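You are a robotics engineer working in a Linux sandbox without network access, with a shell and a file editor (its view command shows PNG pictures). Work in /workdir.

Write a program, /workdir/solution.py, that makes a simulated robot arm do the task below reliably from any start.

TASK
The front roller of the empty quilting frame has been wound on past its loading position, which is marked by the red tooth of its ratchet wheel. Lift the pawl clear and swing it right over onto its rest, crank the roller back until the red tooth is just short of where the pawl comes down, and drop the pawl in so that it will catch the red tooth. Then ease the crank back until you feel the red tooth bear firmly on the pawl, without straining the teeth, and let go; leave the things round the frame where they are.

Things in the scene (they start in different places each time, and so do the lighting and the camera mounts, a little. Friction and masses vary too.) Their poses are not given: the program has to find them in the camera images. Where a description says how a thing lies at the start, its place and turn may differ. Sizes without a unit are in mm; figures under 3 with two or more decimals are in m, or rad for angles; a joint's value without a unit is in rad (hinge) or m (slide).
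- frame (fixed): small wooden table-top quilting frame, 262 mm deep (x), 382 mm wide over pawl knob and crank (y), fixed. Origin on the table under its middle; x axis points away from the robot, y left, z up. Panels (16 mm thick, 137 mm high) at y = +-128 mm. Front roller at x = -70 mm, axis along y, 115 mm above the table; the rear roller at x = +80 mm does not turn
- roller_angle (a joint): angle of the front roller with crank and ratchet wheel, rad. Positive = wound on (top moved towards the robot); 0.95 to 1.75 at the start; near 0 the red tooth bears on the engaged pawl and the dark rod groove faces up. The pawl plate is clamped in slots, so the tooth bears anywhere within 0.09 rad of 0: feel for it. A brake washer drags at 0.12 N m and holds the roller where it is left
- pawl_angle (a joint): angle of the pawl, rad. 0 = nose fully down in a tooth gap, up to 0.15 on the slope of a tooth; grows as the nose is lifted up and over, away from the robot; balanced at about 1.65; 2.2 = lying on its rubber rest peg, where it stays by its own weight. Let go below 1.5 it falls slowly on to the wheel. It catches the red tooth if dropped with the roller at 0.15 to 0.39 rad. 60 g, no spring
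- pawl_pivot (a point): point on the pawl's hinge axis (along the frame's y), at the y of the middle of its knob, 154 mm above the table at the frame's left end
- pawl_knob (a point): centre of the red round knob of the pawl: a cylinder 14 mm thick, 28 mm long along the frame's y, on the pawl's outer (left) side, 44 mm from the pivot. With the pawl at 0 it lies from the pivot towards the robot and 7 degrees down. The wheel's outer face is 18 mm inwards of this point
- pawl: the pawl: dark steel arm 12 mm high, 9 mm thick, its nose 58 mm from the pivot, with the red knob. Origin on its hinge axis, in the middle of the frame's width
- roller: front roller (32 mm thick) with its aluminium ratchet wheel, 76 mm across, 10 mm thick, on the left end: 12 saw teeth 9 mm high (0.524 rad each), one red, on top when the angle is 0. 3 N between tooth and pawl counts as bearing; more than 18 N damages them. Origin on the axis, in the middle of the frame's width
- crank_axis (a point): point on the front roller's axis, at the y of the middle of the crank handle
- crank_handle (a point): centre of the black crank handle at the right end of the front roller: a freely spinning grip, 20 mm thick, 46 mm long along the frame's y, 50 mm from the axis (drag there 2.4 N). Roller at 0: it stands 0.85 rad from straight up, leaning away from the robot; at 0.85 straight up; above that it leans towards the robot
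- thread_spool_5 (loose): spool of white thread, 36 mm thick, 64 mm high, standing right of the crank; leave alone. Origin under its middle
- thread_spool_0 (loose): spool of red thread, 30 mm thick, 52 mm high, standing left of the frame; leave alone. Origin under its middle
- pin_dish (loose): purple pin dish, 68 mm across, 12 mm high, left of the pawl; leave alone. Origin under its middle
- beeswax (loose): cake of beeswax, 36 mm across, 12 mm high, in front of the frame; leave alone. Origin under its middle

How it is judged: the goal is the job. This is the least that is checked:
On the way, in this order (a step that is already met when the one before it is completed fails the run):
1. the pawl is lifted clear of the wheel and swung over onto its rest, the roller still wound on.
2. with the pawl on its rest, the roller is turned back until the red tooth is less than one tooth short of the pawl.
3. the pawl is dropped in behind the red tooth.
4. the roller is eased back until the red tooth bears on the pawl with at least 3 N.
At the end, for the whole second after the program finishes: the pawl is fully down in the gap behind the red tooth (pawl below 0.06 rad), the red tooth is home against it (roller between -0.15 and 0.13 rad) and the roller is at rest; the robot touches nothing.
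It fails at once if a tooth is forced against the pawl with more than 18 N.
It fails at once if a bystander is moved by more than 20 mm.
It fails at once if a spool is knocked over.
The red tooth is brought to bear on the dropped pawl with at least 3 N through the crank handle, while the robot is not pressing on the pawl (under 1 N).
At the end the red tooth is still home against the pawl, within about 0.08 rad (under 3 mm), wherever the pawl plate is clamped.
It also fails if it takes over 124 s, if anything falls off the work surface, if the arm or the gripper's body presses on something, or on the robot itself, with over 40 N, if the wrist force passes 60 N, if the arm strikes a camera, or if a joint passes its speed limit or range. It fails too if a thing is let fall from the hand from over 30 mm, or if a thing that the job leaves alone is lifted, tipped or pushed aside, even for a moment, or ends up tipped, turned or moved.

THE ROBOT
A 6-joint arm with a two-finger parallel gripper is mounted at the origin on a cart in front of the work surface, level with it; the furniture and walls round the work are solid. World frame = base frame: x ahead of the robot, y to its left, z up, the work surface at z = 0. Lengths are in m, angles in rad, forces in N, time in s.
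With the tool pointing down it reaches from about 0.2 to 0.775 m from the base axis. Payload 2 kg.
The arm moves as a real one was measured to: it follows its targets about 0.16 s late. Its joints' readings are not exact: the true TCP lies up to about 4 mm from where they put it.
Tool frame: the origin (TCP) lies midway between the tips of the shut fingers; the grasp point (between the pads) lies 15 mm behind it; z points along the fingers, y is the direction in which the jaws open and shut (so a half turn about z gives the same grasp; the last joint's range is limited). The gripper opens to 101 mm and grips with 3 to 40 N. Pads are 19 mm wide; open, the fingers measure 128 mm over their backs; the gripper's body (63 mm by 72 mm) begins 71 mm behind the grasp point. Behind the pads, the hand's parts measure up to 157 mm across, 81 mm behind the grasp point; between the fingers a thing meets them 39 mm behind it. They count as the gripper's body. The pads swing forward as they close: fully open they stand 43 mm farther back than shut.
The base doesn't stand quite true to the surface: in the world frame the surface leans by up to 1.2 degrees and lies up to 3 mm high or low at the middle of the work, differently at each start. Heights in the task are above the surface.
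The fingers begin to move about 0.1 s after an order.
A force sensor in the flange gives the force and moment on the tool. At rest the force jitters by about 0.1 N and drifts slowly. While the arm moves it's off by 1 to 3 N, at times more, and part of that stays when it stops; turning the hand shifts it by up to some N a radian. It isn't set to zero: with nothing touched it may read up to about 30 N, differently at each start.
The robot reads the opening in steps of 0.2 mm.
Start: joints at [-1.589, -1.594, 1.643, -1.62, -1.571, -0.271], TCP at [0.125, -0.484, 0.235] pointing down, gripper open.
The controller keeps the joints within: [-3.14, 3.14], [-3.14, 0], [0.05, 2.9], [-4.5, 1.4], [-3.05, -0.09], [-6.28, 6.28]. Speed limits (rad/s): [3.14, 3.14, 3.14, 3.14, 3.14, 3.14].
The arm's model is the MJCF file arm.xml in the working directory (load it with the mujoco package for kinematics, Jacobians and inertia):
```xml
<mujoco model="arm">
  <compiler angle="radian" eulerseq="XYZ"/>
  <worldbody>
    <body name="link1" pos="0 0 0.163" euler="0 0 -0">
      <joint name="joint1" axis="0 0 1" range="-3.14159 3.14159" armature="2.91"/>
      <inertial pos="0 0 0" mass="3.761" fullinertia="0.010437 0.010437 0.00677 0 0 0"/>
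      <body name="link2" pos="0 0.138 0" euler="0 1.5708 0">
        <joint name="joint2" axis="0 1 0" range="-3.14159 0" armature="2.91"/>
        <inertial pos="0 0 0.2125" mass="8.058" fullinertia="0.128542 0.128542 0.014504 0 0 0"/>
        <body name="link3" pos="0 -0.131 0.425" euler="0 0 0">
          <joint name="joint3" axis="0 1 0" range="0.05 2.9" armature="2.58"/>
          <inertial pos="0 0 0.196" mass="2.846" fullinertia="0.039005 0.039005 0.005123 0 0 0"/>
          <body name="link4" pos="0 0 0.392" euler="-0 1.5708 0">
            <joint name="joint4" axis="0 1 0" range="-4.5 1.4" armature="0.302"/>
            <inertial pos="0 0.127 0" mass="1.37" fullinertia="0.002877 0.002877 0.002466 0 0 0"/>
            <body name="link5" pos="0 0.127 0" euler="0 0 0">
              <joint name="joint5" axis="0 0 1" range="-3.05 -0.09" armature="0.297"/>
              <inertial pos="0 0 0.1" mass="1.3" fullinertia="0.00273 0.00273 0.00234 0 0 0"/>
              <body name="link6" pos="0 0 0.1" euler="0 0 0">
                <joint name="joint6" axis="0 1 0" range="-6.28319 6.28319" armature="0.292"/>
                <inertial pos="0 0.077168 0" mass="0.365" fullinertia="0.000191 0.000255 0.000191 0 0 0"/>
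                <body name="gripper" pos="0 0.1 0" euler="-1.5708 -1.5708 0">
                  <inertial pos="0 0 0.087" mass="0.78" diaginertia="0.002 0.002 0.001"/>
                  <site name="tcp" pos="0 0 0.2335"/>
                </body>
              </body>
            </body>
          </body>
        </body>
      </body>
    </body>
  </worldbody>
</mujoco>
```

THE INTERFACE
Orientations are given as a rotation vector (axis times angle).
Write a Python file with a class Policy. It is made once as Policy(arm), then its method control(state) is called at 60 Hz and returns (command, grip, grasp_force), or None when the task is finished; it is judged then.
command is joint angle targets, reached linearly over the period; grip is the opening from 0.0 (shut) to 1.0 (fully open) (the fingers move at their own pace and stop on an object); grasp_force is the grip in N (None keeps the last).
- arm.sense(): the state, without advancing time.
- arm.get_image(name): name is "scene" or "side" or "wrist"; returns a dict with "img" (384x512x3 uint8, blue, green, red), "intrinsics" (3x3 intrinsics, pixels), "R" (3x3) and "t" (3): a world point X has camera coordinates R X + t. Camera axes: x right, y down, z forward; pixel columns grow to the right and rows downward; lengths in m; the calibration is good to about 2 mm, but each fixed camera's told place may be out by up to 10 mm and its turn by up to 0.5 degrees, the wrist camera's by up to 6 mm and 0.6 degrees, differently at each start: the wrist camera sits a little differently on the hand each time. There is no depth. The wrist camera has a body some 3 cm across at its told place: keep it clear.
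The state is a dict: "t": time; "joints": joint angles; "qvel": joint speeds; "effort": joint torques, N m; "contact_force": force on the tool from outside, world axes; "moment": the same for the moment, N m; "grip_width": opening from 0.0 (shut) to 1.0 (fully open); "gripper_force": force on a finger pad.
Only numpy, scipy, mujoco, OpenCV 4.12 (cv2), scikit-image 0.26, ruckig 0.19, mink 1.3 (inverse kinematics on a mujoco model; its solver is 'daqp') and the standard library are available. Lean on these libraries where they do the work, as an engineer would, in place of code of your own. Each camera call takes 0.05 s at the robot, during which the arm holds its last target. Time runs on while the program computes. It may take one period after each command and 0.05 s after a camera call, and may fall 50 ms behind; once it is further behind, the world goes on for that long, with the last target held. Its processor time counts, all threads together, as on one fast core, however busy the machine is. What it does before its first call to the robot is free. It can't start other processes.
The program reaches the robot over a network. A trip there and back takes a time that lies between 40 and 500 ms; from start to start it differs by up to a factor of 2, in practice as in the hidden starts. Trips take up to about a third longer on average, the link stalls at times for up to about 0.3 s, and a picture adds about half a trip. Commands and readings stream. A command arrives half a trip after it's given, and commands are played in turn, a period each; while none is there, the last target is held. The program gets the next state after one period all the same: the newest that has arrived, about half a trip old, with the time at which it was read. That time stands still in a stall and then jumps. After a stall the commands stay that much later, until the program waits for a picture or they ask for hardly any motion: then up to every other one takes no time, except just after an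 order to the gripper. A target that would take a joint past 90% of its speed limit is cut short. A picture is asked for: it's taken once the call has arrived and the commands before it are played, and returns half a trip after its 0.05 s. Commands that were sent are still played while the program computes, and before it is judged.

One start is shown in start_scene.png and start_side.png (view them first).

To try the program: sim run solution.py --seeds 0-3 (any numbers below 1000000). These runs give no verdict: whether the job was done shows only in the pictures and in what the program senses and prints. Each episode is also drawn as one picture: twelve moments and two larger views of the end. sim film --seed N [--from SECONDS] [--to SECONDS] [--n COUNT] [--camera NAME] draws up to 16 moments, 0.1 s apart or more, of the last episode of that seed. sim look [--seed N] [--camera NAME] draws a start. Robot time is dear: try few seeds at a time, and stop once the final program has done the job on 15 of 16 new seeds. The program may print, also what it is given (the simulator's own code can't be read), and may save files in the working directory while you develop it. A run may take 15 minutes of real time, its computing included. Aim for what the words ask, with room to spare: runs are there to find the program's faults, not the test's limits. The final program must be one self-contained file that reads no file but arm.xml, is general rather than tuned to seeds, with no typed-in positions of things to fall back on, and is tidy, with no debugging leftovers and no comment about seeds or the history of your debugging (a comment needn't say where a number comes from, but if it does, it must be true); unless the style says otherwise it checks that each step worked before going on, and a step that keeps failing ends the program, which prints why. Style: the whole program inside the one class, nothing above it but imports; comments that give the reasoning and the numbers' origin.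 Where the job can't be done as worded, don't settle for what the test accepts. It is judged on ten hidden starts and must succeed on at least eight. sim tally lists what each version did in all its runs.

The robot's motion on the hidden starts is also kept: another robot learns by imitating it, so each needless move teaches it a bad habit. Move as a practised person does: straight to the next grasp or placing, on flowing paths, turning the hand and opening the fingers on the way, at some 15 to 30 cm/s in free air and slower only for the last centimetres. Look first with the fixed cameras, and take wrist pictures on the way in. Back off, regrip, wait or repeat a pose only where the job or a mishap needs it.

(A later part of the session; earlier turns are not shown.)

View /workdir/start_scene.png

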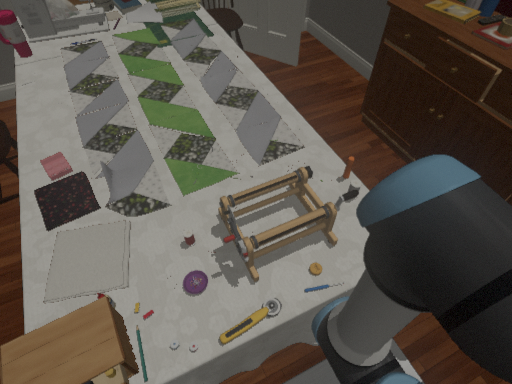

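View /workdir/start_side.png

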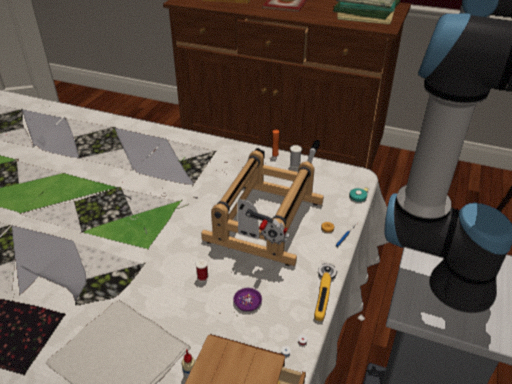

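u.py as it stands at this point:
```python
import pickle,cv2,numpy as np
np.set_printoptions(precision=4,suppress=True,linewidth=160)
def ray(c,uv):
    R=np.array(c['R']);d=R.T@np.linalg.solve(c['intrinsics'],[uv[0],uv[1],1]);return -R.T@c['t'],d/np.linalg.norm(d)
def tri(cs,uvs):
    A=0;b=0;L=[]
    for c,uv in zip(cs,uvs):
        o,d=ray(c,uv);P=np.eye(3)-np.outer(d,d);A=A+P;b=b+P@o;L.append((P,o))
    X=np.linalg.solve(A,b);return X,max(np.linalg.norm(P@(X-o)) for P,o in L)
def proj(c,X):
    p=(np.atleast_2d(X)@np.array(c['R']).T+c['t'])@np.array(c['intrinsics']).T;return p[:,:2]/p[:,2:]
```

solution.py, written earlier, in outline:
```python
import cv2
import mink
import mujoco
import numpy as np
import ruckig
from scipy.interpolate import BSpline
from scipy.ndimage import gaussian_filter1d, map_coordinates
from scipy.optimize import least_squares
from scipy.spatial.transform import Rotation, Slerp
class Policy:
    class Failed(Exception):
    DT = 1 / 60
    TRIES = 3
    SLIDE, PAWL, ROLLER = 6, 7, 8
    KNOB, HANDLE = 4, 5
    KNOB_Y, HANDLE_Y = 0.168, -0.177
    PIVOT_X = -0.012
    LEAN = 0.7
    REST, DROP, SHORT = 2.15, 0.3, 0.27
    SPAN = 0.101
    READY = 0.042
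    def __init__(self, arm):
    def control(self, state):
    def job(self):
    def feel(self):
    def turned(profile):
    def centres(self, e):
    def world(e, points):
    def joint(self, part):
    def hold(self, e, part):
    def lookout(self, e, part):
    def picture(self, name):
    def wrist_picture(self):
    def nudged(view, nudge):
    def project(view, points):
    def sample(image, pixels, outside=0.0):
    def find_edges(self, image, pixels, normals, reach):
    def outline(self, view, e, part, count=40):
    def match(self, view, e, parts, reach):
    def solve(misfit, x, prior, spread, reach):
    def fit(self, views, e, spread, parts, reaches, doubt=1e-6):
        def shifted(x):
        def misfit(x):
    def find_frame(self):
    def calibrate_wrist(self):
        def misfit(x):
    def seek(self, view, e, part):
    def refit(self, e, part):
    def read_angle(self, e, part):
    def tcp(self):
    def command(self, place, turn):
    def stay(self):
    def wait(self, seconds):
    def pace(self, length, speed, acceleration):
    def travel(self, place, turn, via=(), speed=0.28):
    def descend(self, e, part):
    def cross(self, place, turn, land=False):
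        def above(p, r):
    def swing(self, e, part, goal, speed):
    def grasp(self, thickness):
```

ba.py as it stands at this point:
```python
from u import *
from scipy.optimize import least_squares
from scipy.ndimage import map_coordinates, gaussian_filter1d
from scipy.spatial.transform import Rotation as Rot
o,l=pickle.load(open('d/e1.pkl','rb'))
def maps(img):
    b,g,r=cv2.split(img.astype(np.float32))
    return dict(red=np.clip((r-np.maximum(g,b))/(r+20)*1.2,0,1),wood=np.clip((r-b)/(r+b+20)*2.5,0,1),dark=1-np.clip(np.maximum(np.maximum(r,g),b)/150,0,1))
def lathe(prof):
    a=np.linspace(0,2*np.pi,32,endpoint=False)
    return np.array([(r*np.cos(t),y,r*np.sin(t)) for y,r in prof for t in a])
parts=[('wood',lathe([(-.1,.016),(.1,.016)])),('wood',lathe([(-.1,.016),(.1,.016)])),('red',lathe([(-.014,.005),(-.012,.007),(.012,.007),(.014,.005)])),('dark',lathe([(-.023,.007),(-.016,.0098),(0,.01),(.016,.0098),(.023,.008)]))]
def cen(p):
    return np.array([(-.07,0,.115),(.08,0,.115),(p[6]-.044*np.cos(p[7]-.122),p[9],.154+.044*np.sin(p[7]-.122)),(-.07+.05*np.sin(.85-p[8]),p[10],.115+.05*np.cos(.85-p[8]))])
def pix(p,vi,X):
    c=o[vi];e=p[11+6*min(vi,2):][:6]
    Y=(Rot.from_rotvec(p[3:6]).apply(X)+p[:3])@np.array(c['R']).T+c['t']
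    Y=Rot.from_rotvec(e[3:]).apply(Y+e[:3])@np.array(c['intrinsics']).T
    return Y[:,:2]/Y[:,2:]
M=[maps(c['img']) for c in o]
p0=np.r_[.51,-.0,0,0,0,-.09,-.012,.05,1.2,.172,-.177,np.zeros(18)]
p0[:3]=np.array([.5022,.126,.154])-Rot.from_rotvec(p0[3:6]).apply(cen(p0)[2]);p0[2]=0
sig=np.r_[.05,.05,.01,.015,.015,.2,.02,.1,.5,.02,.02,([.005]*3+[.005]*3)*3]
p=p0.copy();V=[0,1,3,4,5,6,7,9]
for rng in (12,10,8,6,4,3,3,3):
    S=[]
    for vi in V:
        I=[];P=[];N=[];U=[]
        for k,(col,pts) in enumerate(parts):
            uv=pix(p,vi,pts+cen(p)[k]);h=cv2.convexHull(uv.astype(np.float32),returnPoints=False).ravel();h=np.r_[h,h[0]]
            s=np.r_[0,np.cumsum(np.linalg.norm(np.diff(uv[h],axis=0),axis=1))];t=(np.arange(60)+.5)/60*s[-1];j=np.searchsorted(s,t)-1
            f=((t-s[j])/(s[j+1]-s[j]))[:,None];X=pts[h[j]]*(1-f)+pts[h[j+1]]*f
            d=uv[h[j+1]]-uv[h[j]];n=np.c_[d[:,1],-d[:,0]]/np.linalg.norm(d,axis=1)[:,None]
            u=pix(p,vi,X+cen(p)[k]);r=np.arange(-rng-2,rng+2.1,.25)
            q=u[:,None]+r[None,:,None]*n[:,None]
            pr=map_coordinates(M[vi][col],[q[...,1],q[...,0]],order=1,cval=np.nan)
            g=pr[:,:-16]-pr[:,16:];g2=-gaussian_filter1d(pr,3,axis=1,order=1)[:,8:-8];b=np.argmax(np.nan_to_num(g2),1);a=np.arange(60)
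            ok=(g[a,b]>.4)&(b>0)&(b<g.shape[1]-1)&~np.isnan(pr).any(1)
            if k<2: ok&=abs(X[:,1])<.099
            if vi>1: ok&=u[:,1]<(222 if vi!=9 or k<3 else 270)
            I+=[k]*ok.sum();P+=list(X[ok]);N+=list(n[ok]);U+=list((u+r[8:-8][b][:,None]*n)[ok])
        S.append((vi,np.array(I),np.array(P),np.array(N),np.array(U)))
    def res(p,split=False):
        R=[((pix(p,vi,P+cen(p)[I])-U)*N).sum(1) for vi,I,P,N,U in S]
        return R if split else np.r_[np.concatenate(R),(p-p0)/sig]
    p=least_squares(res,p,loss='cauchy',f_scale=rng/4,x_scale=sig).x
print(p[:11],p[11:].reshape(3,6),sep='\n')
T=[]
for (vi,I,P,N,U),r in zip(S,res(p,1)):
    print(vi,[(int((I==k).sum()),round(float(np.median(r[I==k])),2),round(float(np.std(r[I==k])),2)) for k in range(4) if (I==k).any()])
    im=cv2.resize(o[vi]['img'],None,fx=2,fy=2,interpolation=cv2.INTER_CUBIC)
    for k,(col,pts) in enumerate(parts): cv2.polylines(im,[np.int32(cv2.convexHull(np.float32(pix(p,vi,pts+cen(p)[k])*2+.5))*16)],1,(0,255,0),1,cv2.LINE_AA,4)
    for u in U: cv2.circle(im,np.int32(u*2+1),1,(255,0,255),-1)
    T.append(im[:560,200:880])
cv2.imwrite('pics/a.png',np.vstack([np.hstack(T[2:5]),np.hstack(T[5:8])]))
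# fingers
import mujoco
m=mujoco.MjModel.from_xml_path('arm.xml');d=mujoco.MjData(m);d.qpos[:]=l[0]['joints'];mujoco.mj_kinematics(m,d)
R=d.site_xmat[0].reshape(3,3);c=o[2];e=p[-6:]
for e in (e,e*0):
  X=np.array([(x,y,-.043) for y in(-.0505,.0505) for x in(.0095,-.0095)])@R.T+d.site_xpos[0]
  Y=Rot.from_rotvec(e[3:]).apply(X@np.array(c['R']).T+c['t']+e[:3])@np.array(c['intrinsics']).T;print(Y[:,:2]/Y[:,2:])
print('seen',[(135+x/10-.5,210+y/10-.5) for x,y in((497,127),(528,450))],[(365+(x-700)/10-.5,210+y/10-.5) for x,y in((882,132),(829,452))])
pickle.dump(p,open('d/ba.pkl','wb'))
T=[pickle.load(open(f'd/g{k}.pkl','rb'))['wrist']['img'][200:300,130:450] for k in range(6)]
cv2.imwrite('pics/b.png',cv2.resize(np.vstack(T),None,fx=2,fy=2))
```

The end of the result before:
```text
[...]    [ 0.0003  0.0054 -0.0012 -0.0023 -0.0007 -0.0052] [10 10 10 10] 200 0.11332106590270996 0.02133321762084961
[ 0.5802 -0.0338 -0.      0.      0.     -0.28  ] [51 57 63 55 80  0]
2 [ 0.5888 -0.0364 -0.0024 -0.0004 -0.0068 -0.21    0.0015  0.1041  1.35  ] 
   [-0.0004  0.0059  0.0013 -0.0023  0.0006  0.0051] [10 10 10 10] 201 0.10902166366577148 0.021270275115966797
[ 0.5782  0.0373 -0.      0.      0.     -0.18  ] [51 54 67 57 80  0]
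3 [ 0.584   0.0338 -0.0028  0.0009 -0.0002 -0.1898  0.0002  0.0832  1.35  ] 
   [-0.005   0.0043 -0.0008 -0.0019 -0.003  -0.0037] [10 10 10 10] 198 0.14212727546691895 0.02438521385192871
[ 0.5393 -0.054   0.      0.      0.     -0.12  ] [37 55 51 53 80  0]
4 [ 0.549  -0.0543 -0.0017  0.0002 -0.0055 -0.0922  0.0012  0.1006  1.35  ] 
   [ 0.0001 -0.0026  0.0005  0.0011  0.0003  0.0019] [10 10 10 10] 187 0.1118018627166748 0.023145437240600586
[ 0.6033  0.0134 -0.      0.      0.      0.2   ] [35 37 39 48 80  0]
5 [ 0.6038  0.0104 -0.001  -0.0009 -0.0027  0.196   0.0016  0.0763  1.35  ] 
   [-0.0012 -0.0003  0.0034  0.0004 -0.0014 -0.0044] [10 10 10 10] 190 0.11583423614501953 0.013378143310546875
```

```bash
cd /workdir; cat > an.py <<'E'
from u import *
import sys,mujoco
from solution import Policy
from scipy.spatial.transform import Rotation as Rot
m=mujoco.MjModel.from_xml_path('arm.xml');d=mujoco.MjData(m)
def fk(q): d.qpos[:]=q;mujoco.mj_kinematics(m,d);return d.site_xpos[0].copy()
def load(i):
    log,imgs,fits,marks=pickle.load(open(f'd/r{i}.pkl','rb'))
    R=Rot.from_rotvec(fits[-1][2][3:6]).as_matrix()
    return dict(log=log,imgs=imgs,fits=fits,marks=marks,t=np.array([l[0]['t'] for l in log]),F=np.array([l[0]['contact_force'] for l in log])@R,
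      P=np.array([fk(l[0]['joints']) for l in log])@R,C=np.array([l[2] for l in log])@R,w=np.array([l[0]['grip_width']*101 for l in log]),g=np.array([l[0]['gripper_force'] for l in log]),pa=np.array([l[3] for l in log]),ro=np.array([l[4] for l in log]))
def plot(rows,marks,a,b,W=1900,H=260):
    out=[]
    for name,Y in rows:
        Y=np.asarray(Y).reshape(len(Y),-1)[a:b];im=np.full((H,W,3),255,np.uint8);lo,hi=Y.min(),Y.max()+1e-6
        st=10**np.floor(np.log10((hi-lo)/2));st*=1 if (hi-lo)/st<8 else 2
        y=lambda v:H-10-(v-lo)/(hi-lo)*(H-20)
        for v in np.arange(np.ceil(lo/st)*st,hi,st): cv2.line(im,(0,int(y(v))),(W,int(y(v))),(225,)*3);cv2.putText(im,'%g'%round(v,4),(0,int(y(v))),0,.45,(0,0,0))
        for n,i in marks:
            x=int((i-a)/len(Y)*W);cv2.line(im,(x,0),(x,H),(170,)*3);cv2.putText(im,f'{n[:3]}{i}',(x,H-3),0,.4,(0,0,0))
        for k in range(Y.shape[1]): cv2.polylines(im,[np.int32(np.c_[np.arange(len(Y))/len(Y)*W,y(Y[:,k])])],0,[(0,0,255),(0,160,0),(255,0,0),(0,0,0)][k],1,cv2.LINE_AA)
        cv2.putText(im,name,(60,15),0,.6,(0,0,0));out.append(im)
    return np.vstack(out)
def overlay(D):
    p=Policy(None);T=[]
    for i,v,e,parts in D['fits'][1:]:
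        im=cv2.resize(D['imgs'][i]['img'],None,fx=2,fy=2,interpolation=cv2.INTER_CUBIC)
        for k in parts: cv2.polylines(im,[np.int32((p.outline(v,e,k)[2]*2+.5)*16)],1,(0,255,0),1,cv2.LINE_AA,4)
        T.append(im[:600,150:810])
    while len(T)%3: T.append(T[0]*0)
    return np.vstack([np.hstack(T[i:i+3]) for i in range(0,len(T),3)])
if __name__=='__main__':
    D=load(sys.argv[1]);a,b=(int(sys.argv[2]),int(sys.argv[3])) if len(sys.argv)>2 else (0,None)
    cv2.imwrite('pics/a.png',plot([('F',D['F']-D['F'][a]),('w',np.minimum(D['w'],30)),('g',D['g']),('ang',np.c_[D['pa'],D['ro']]),('v',np.r_[np.zeros(6),np.linalg.norm(D['P'][6:]-D['P'][:-6],axis=1)*10])],D['marks'],a,b))
    cv2.imwrite('pics/b.png',overlay(D))
E
cat solution.py devtail.py > dev.py; sim run dev.py --seeds 5 | tee out; python an.py $(grep -oP 'ID \K\d+' out)
```

View /workdir/pics/a.png

View /workdir/pics/b.png

```text
seed 5: ran (42.19 s, 0.07 s of it while the program computed)
  peaks (forces smoothed over 0.04 s; joint_speed as a share of its limit): {'wrist_N': 13.03, 'joint_speed': 0.53}
  printed:
    ID 162
    0.0 fit [ 0.5489 -0.0541 -0.0016  0.0003 -0.0056 -0.0918  0.0013  0.1009  1.35  ] [37 55 51 52 80  0] d [ 9.6 -0.6 -1.6] 0.07s
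    mount [ 0.0001 -0.0026  0.0005  0.0011  0.0003  0.0019]
    4.4 fit [ 0.5472 -0.0442  0.0004 -0.     -0.0242 -0.0968  0.0029  0.1143  1.35  ] [16 10 19 23 29  0] d [-1.7  9.9  2. ] 0.06s
    9.3 fit [ 0.5471 -0.0461 -0.0001 -0.     -0.0242 -0.0968  0.0029  2.1043  1.35  ] [ 0  0  0  0 35  0] d [-0.1 -1.9 -0.5] 0.02s
    11.9 fit [ 0.5464 -0.0468 -0.0016  0.0017 -0.0239 -0.0915  0.0029  2.1043  0.9561] [ 3  3  0  9  0 35] d [-0.7 -2.6 -2. ] 0.03s
    16.1 fit [ 0.5465 -0.0462 -0.0015  0.0017 -0.0239 -0.0915  0.0029  2.1043  0.2699] [ 0  0  0  0  0 23] d [0.  0.6 0.2] 0.02s
    22.3 fit [ 0.5469 -0.043   0.0002 -0.     -0.0242 -0.0968  0.0029 -0.0016  1.35  ] [ 0  0  0  0 36  0] d [-0.3  1.3 -0.2] 0.02s
    39.2 fit [ 0.5464 -0.0464 -0.0018  0.0017 -0.0239 -0.0915  0.0029  2.1043  0.66  ] [0 0 0 0 0 9] d [-0.   0.4 -0.1] 0.02s
seed 5 drawn, picture: /workdir/pics/film_8_5.png
1 run
```

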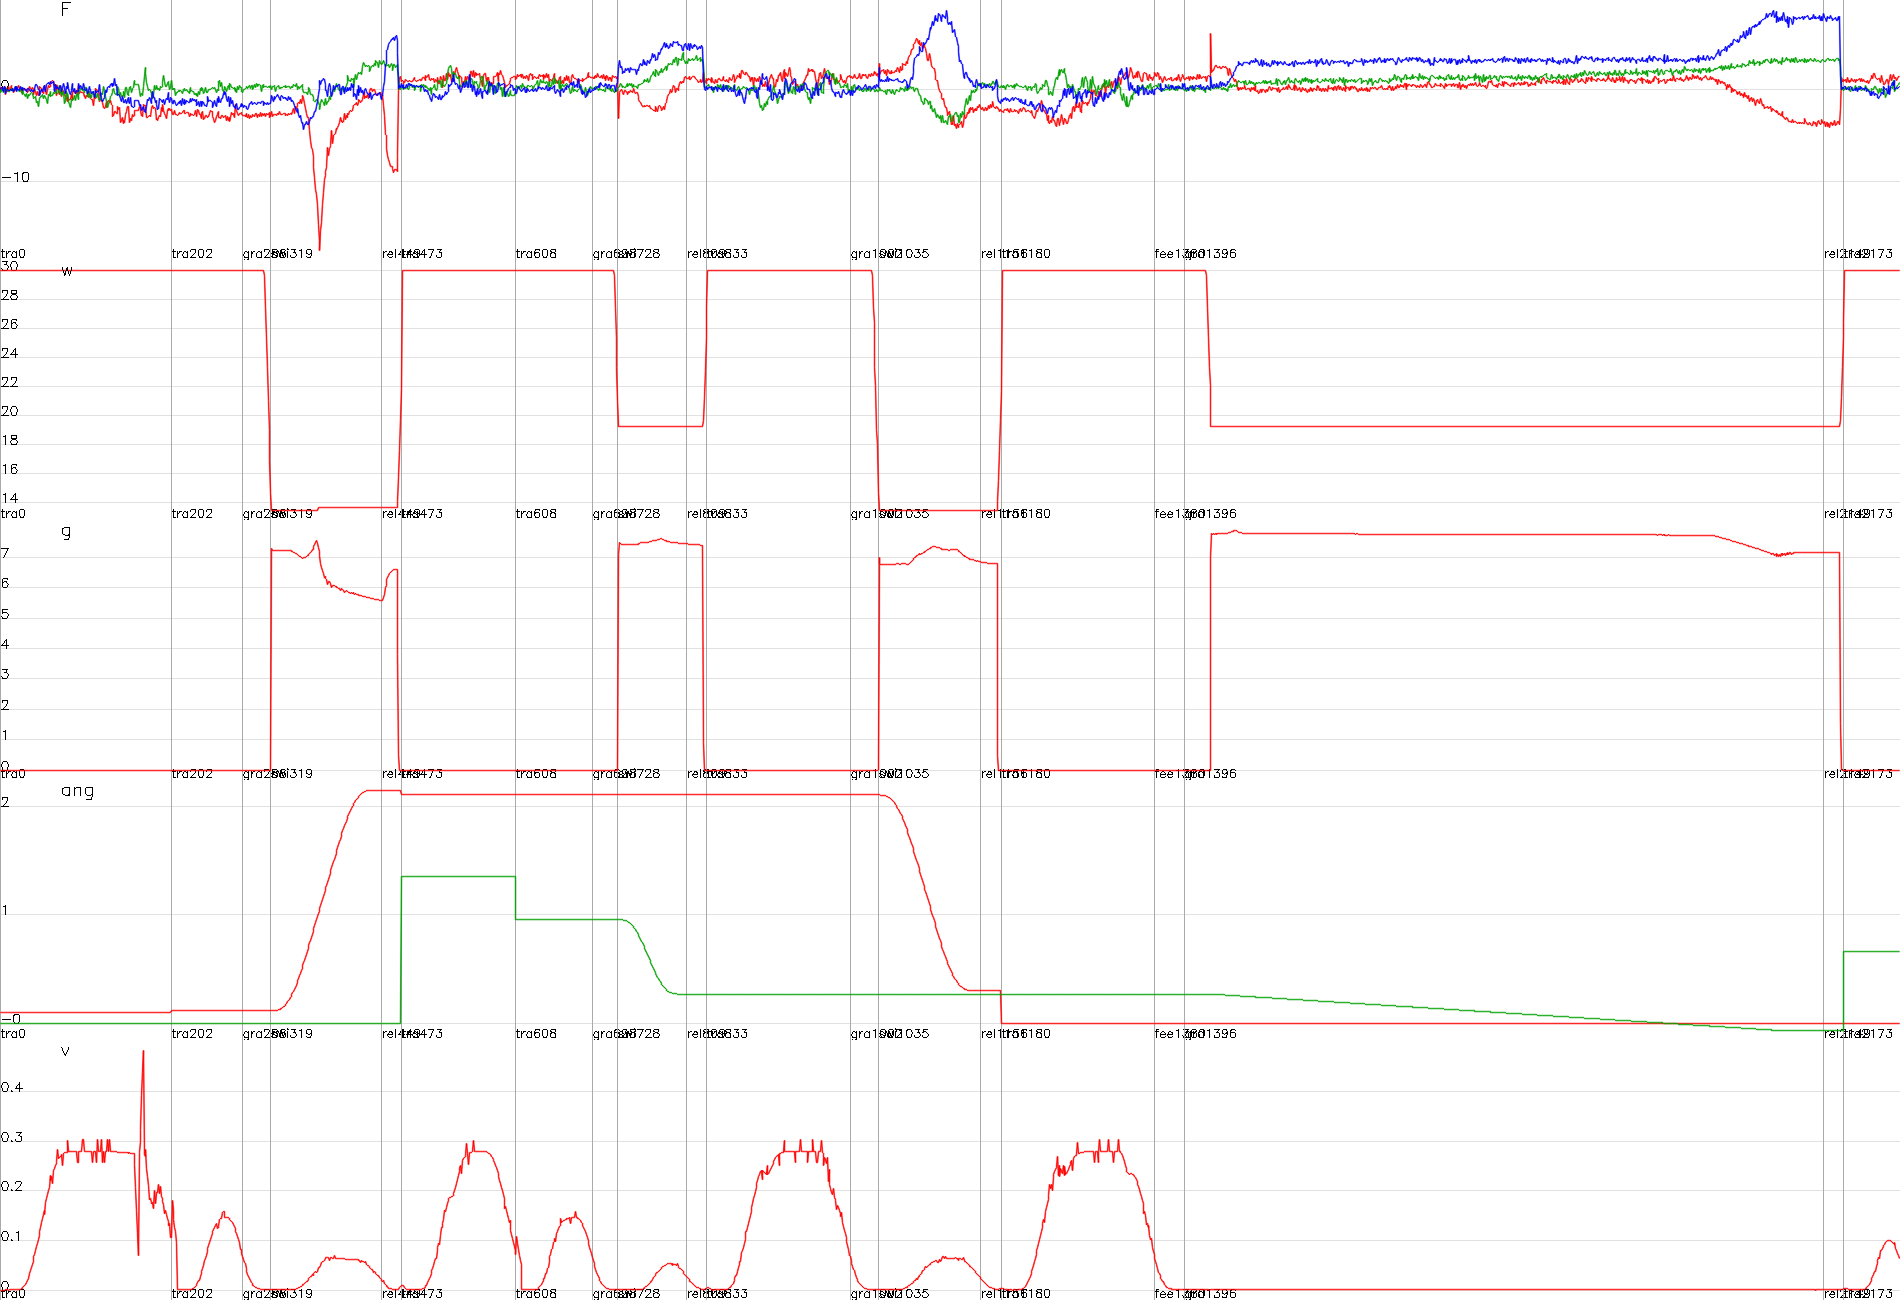

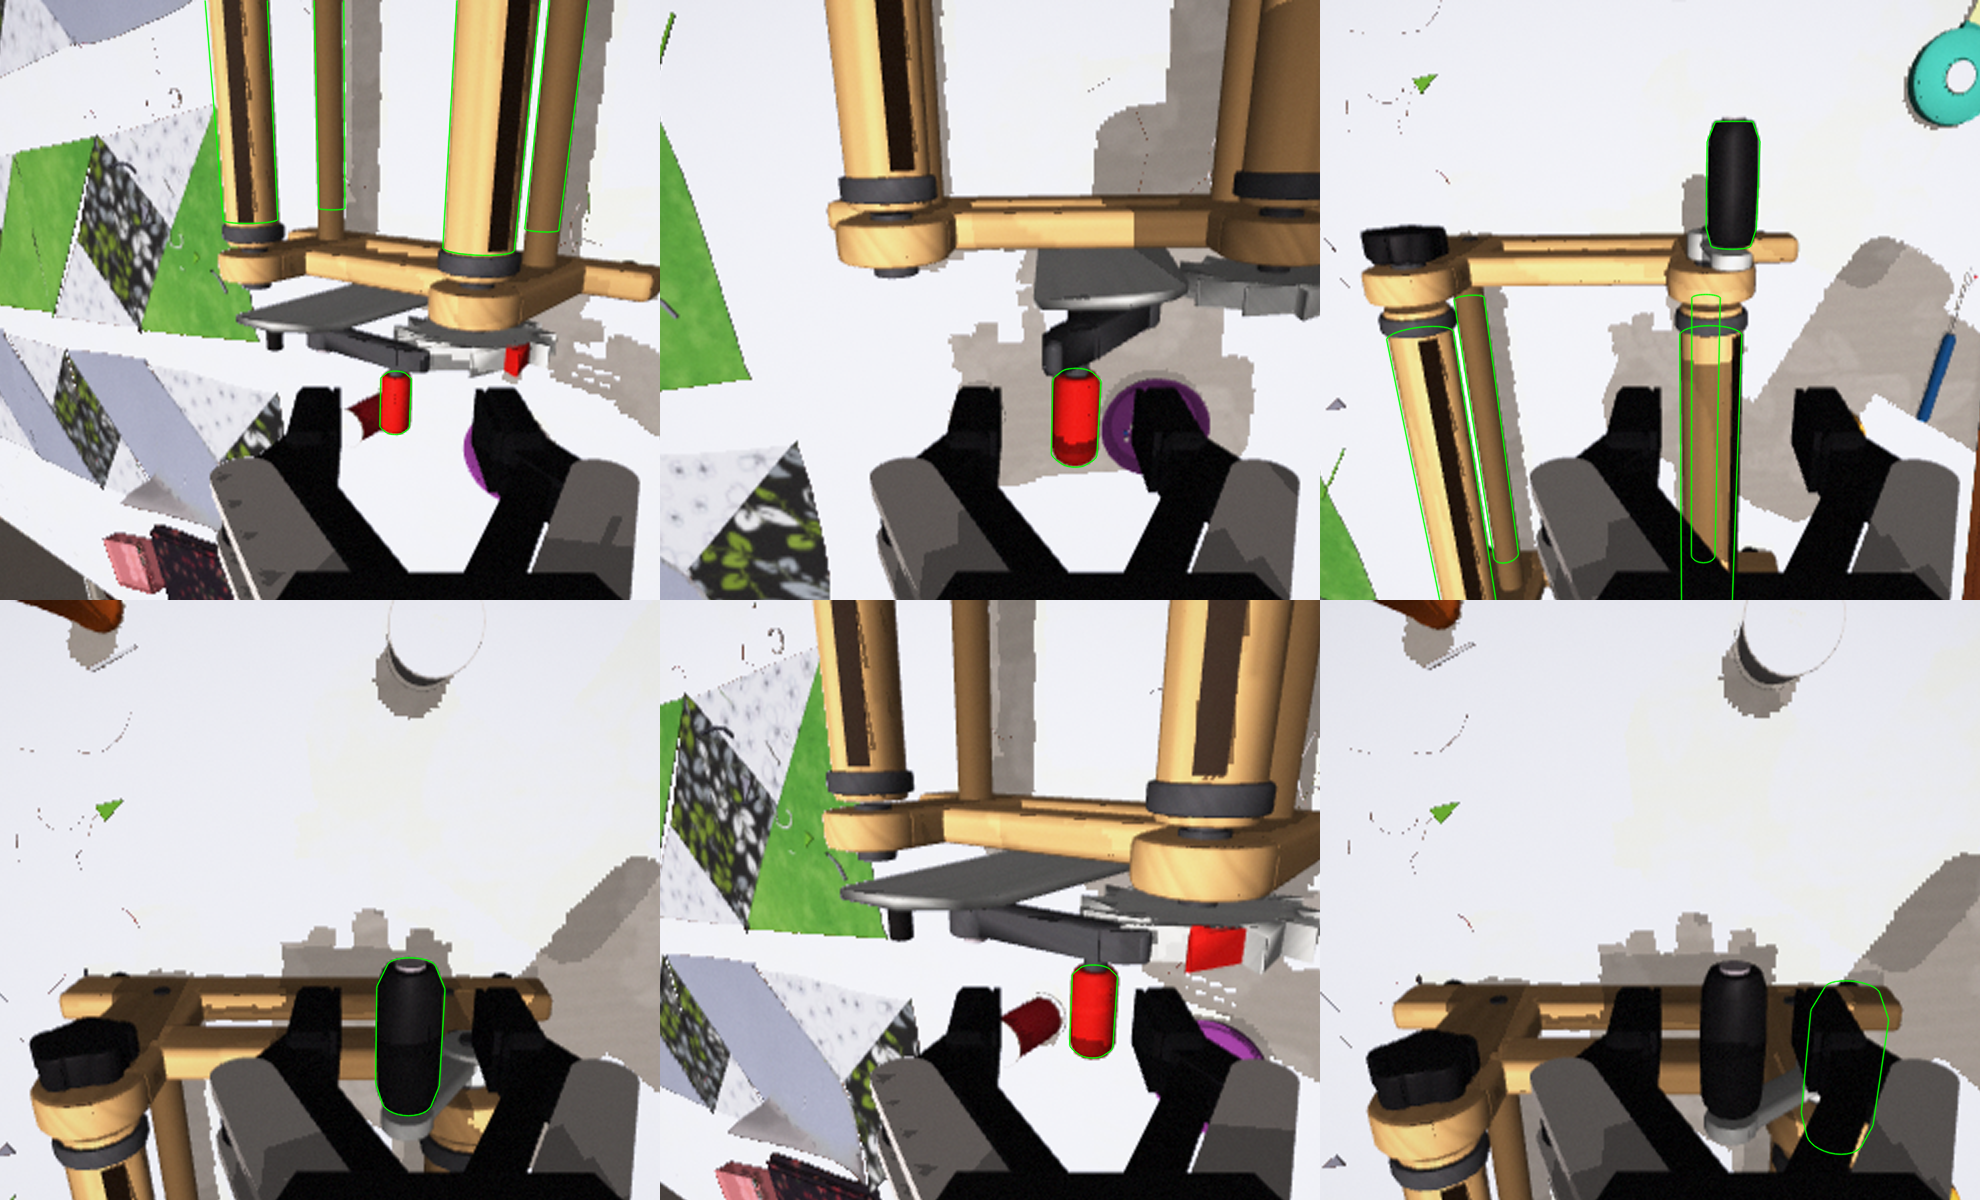

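```bash
cd /workdir; cat > ba2.py <<'E'
from an import *
from scipy.optimize import least_squares
o,l=pickle.load(open('d/e1.pkl','rb'));D=load('162')
shots=[o[i] for i in (3,4,5,6,7,8,9)]+D['imgs'][3:9]
pi=[0]*7+[0,1,1,1,2,2];ri=[0]*7+[0,0,0,1,1,2]
KP=[[],[4],[4],[4],[4],[4],[],[4],[4],[],[],[4],[]]
for i in(0,6,9,10,12):KP[i]=[5]
class A:
    def get_image(s,n): return shots[n]
p=Policy(A());V=[p.picture(i) for i in range(len(shots))]
for i,v in enumerate(V): v['wood'][(220 if i<7 else 190):]=np.nan
# x: pose6, slide, pawl3, roller3, mount6, geom(stretch z,x1,x2, pivot z), per-view 3
x0=np.r_[.5465,-.046,-.001,0.005,-.01,-.088,.001,.13,2.15,.08,.98,.27,0,[0,-.0026,.0005,.001,0,.002],0,0,0,0,np.zeros(3*len(V))]
sg=np.r_[.01,.01,.01,.02,.02,.02,.004,[.2]*6,[.003]*3,[.005]*3,.005,.005,.005,1e-5,np.full(3*len(V),.0006)]
base=Policy.centres
def cen(e):
    c=base(p,e);c[2:4,2]+=G[0];c[2,0]+=G[1];c[3,0]+=G[2];c[4,2]+=G[3];return c
p.centres=cen
def get(x,i):
    global G;G=x[19:23];v=p.nudged(V[i],x[13:19]);v['t']=v['t']+v['R']@x[23+3*i:26+3*i]
    return v,np.r_[x[:7],x[7+pi[i]],x[10+ri[i]]]
x=x0
for reach in(8,5,3,2,2):
    M=[p.match(*get(x,i),[0,1,2,3]+KP[i],reach) for i in range(len(V))]
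    def mis(x,sp=0):
        R=[]
        for i,(ids,sp_,n,ed) in enumerate(M):
            v,e=get(x,i);R.append(((p.project(v,p.world(e,sp_+cen(e)[ids]))-ed)*n).sum(1))
        return R if sp else np.concatenate(R)
    x=p.solve(mis,x,x0,sg,reach)
print(x[:7],x[7:13],x[13:19],x[19:23],x[23:].reshape(-1,3)*1e3,sep='\n')
for (ids,*_),r in zip(M,mis(x,1)): print([(k,int((ids==k).sum()),round(float(np.median(r[ids==k])),2),round(float(np.std(r[ids==k])),2)) for k in range(6) if (ids==k).any()])
E
python ba2.py; python - <<'E'
from an import *
D=load('162')
a=plot([('F',D['F']-D['F'][300]),('ang',D['pa'])],D['marks'],290,490,950)
b=plot([('F',D['F']-D['F'][1000]),('ang',D['pa'])],D['marks'],1000,1200,950)
e=D['ro'];t=np.c_[np.cos(.85-e),0*e,-np.sin(.85-e)];r=np.c_[np.sin(.85-e),0*e,np.cos(.85-e)];F=D['F']-D['F'][1390:1410].mean(0)
c=plot([('Ft,Fr',np.c_[-(F*t).sum(1),(F*r).sum(1)]),('ang',e),('lag',((D['C']-D['P'])*t).sum(1)*1e3)],D['marks'],1390,2170)
cv2.imwrite('pics/a.png',np.vstack([np.hstack([a,b]),c]))
E
```

View /workdir/pics/a.png

View /workdir/pics/film_8_5.png

```text
[ 0.5445 -0.0445  0.0019  0.0157 -0.0129 -0.0825  0.0019]
[0.1403 2.2154 0.0677 0.9824 0.2957 0.0053]
[ 0.0004 -0.0024  0.0031  0.0011  0.0001  0.0009]
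[ 0.003  -0.0008  0.0006 -0.    ]
[[-0.1025  0.3289 -0.0353]
 [ 0.3294 -0.0996 -0.0896]
 [ 0.0593  0.0335  0.11  ]
 [ 0.1199 -0.0349  0.0058]
 [-0.0796  0.0495 -0.0274]
 [ 0.2792 -0.0605  0.1629]
 [-0.3148 -0.0194 -0.1778]
 [ 0.2524  0.0229 -0.0686]
 [-0.4232 -0.0958  0.2372]
 [-0.0833 -0.4173 -0.1309]
 [ 0.0152 -0.025   0.0371]
 [-0.1201  0.2993 -0.0683]
 [ 0.0609  0.0238  0.0552]]
[(0, 2, -0.06, 0.12), (1, 3, 0.34, 0.12), (3, 8, -0.16, 0.09), (5, 38, 0.25, 0.74)]
[(0, 15, 0.24, 0.2), (1, 12, -0.03, 0.17), (3, 15, 0.01, 0.12), (4, 37, 0.23, 0.31)]
[(0, 11, 0.01, 0.02), (1, 4, -0.29, 0.21), (3, 6, 0.33, 0.12), (4, 40, 0.22, 0.47)]
[(0, 14, -0.05, 0.2), (1, 2, -1.23, 0.26), (2, 18, 0.04, 0.1), (3, 1, -0.81, 0.0), (4, 40, 0.21, 0.28)]
[(0, 1, -0.04, 0.0), (3, 4, 0.25, 0.42), (4, 40, 0.04, 0.19)]
[(0, 8, -0.13, 0.8), (1, 16, 0.24, 0.33), (2, 2, -0.62, 0.37), (3, 7, 0.0, 0.23), (4, 40, 0.24, 0.23)]
[(0, 30, 0.02, 0.19), (1, 16, 0.2, 0.19), (3, 18, 0.02, 0.13), (5, 32, 0.48, 0.31)]
[(0, 16, 0.3, 0.28), (1, 15, 0.51, 0.3), (2, 18, 0.24, 0.23), (3, 23, 0.44, 0.26), (4, 29, 0.46, 0.33)]
[(0, 5, -0.47, 0.14), (1, 4, -0.34, 0.11), (2, 6, 0.3, 0.13), (3, 6, 0.2, 0.1), (4, 35, 0.03, 0.38)]
[(0, 4, 0.19, 0.18), (1, 2, 0.73, 0.44), (3, 7, -0.14, 0.3), (5, 37, 0.25, 0.4)]
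[(5, 23, -0.04, 0.29)]
[(0, 3, 0.93, 0.1), (1, 7, 0.74, 0.1), (2, 5, 0.05, 0.12), (3, 14, 0.26, 0.18), (4, 37, 0.25, 0.31)]
[(5, 22, -0.04, 0.37)]
```

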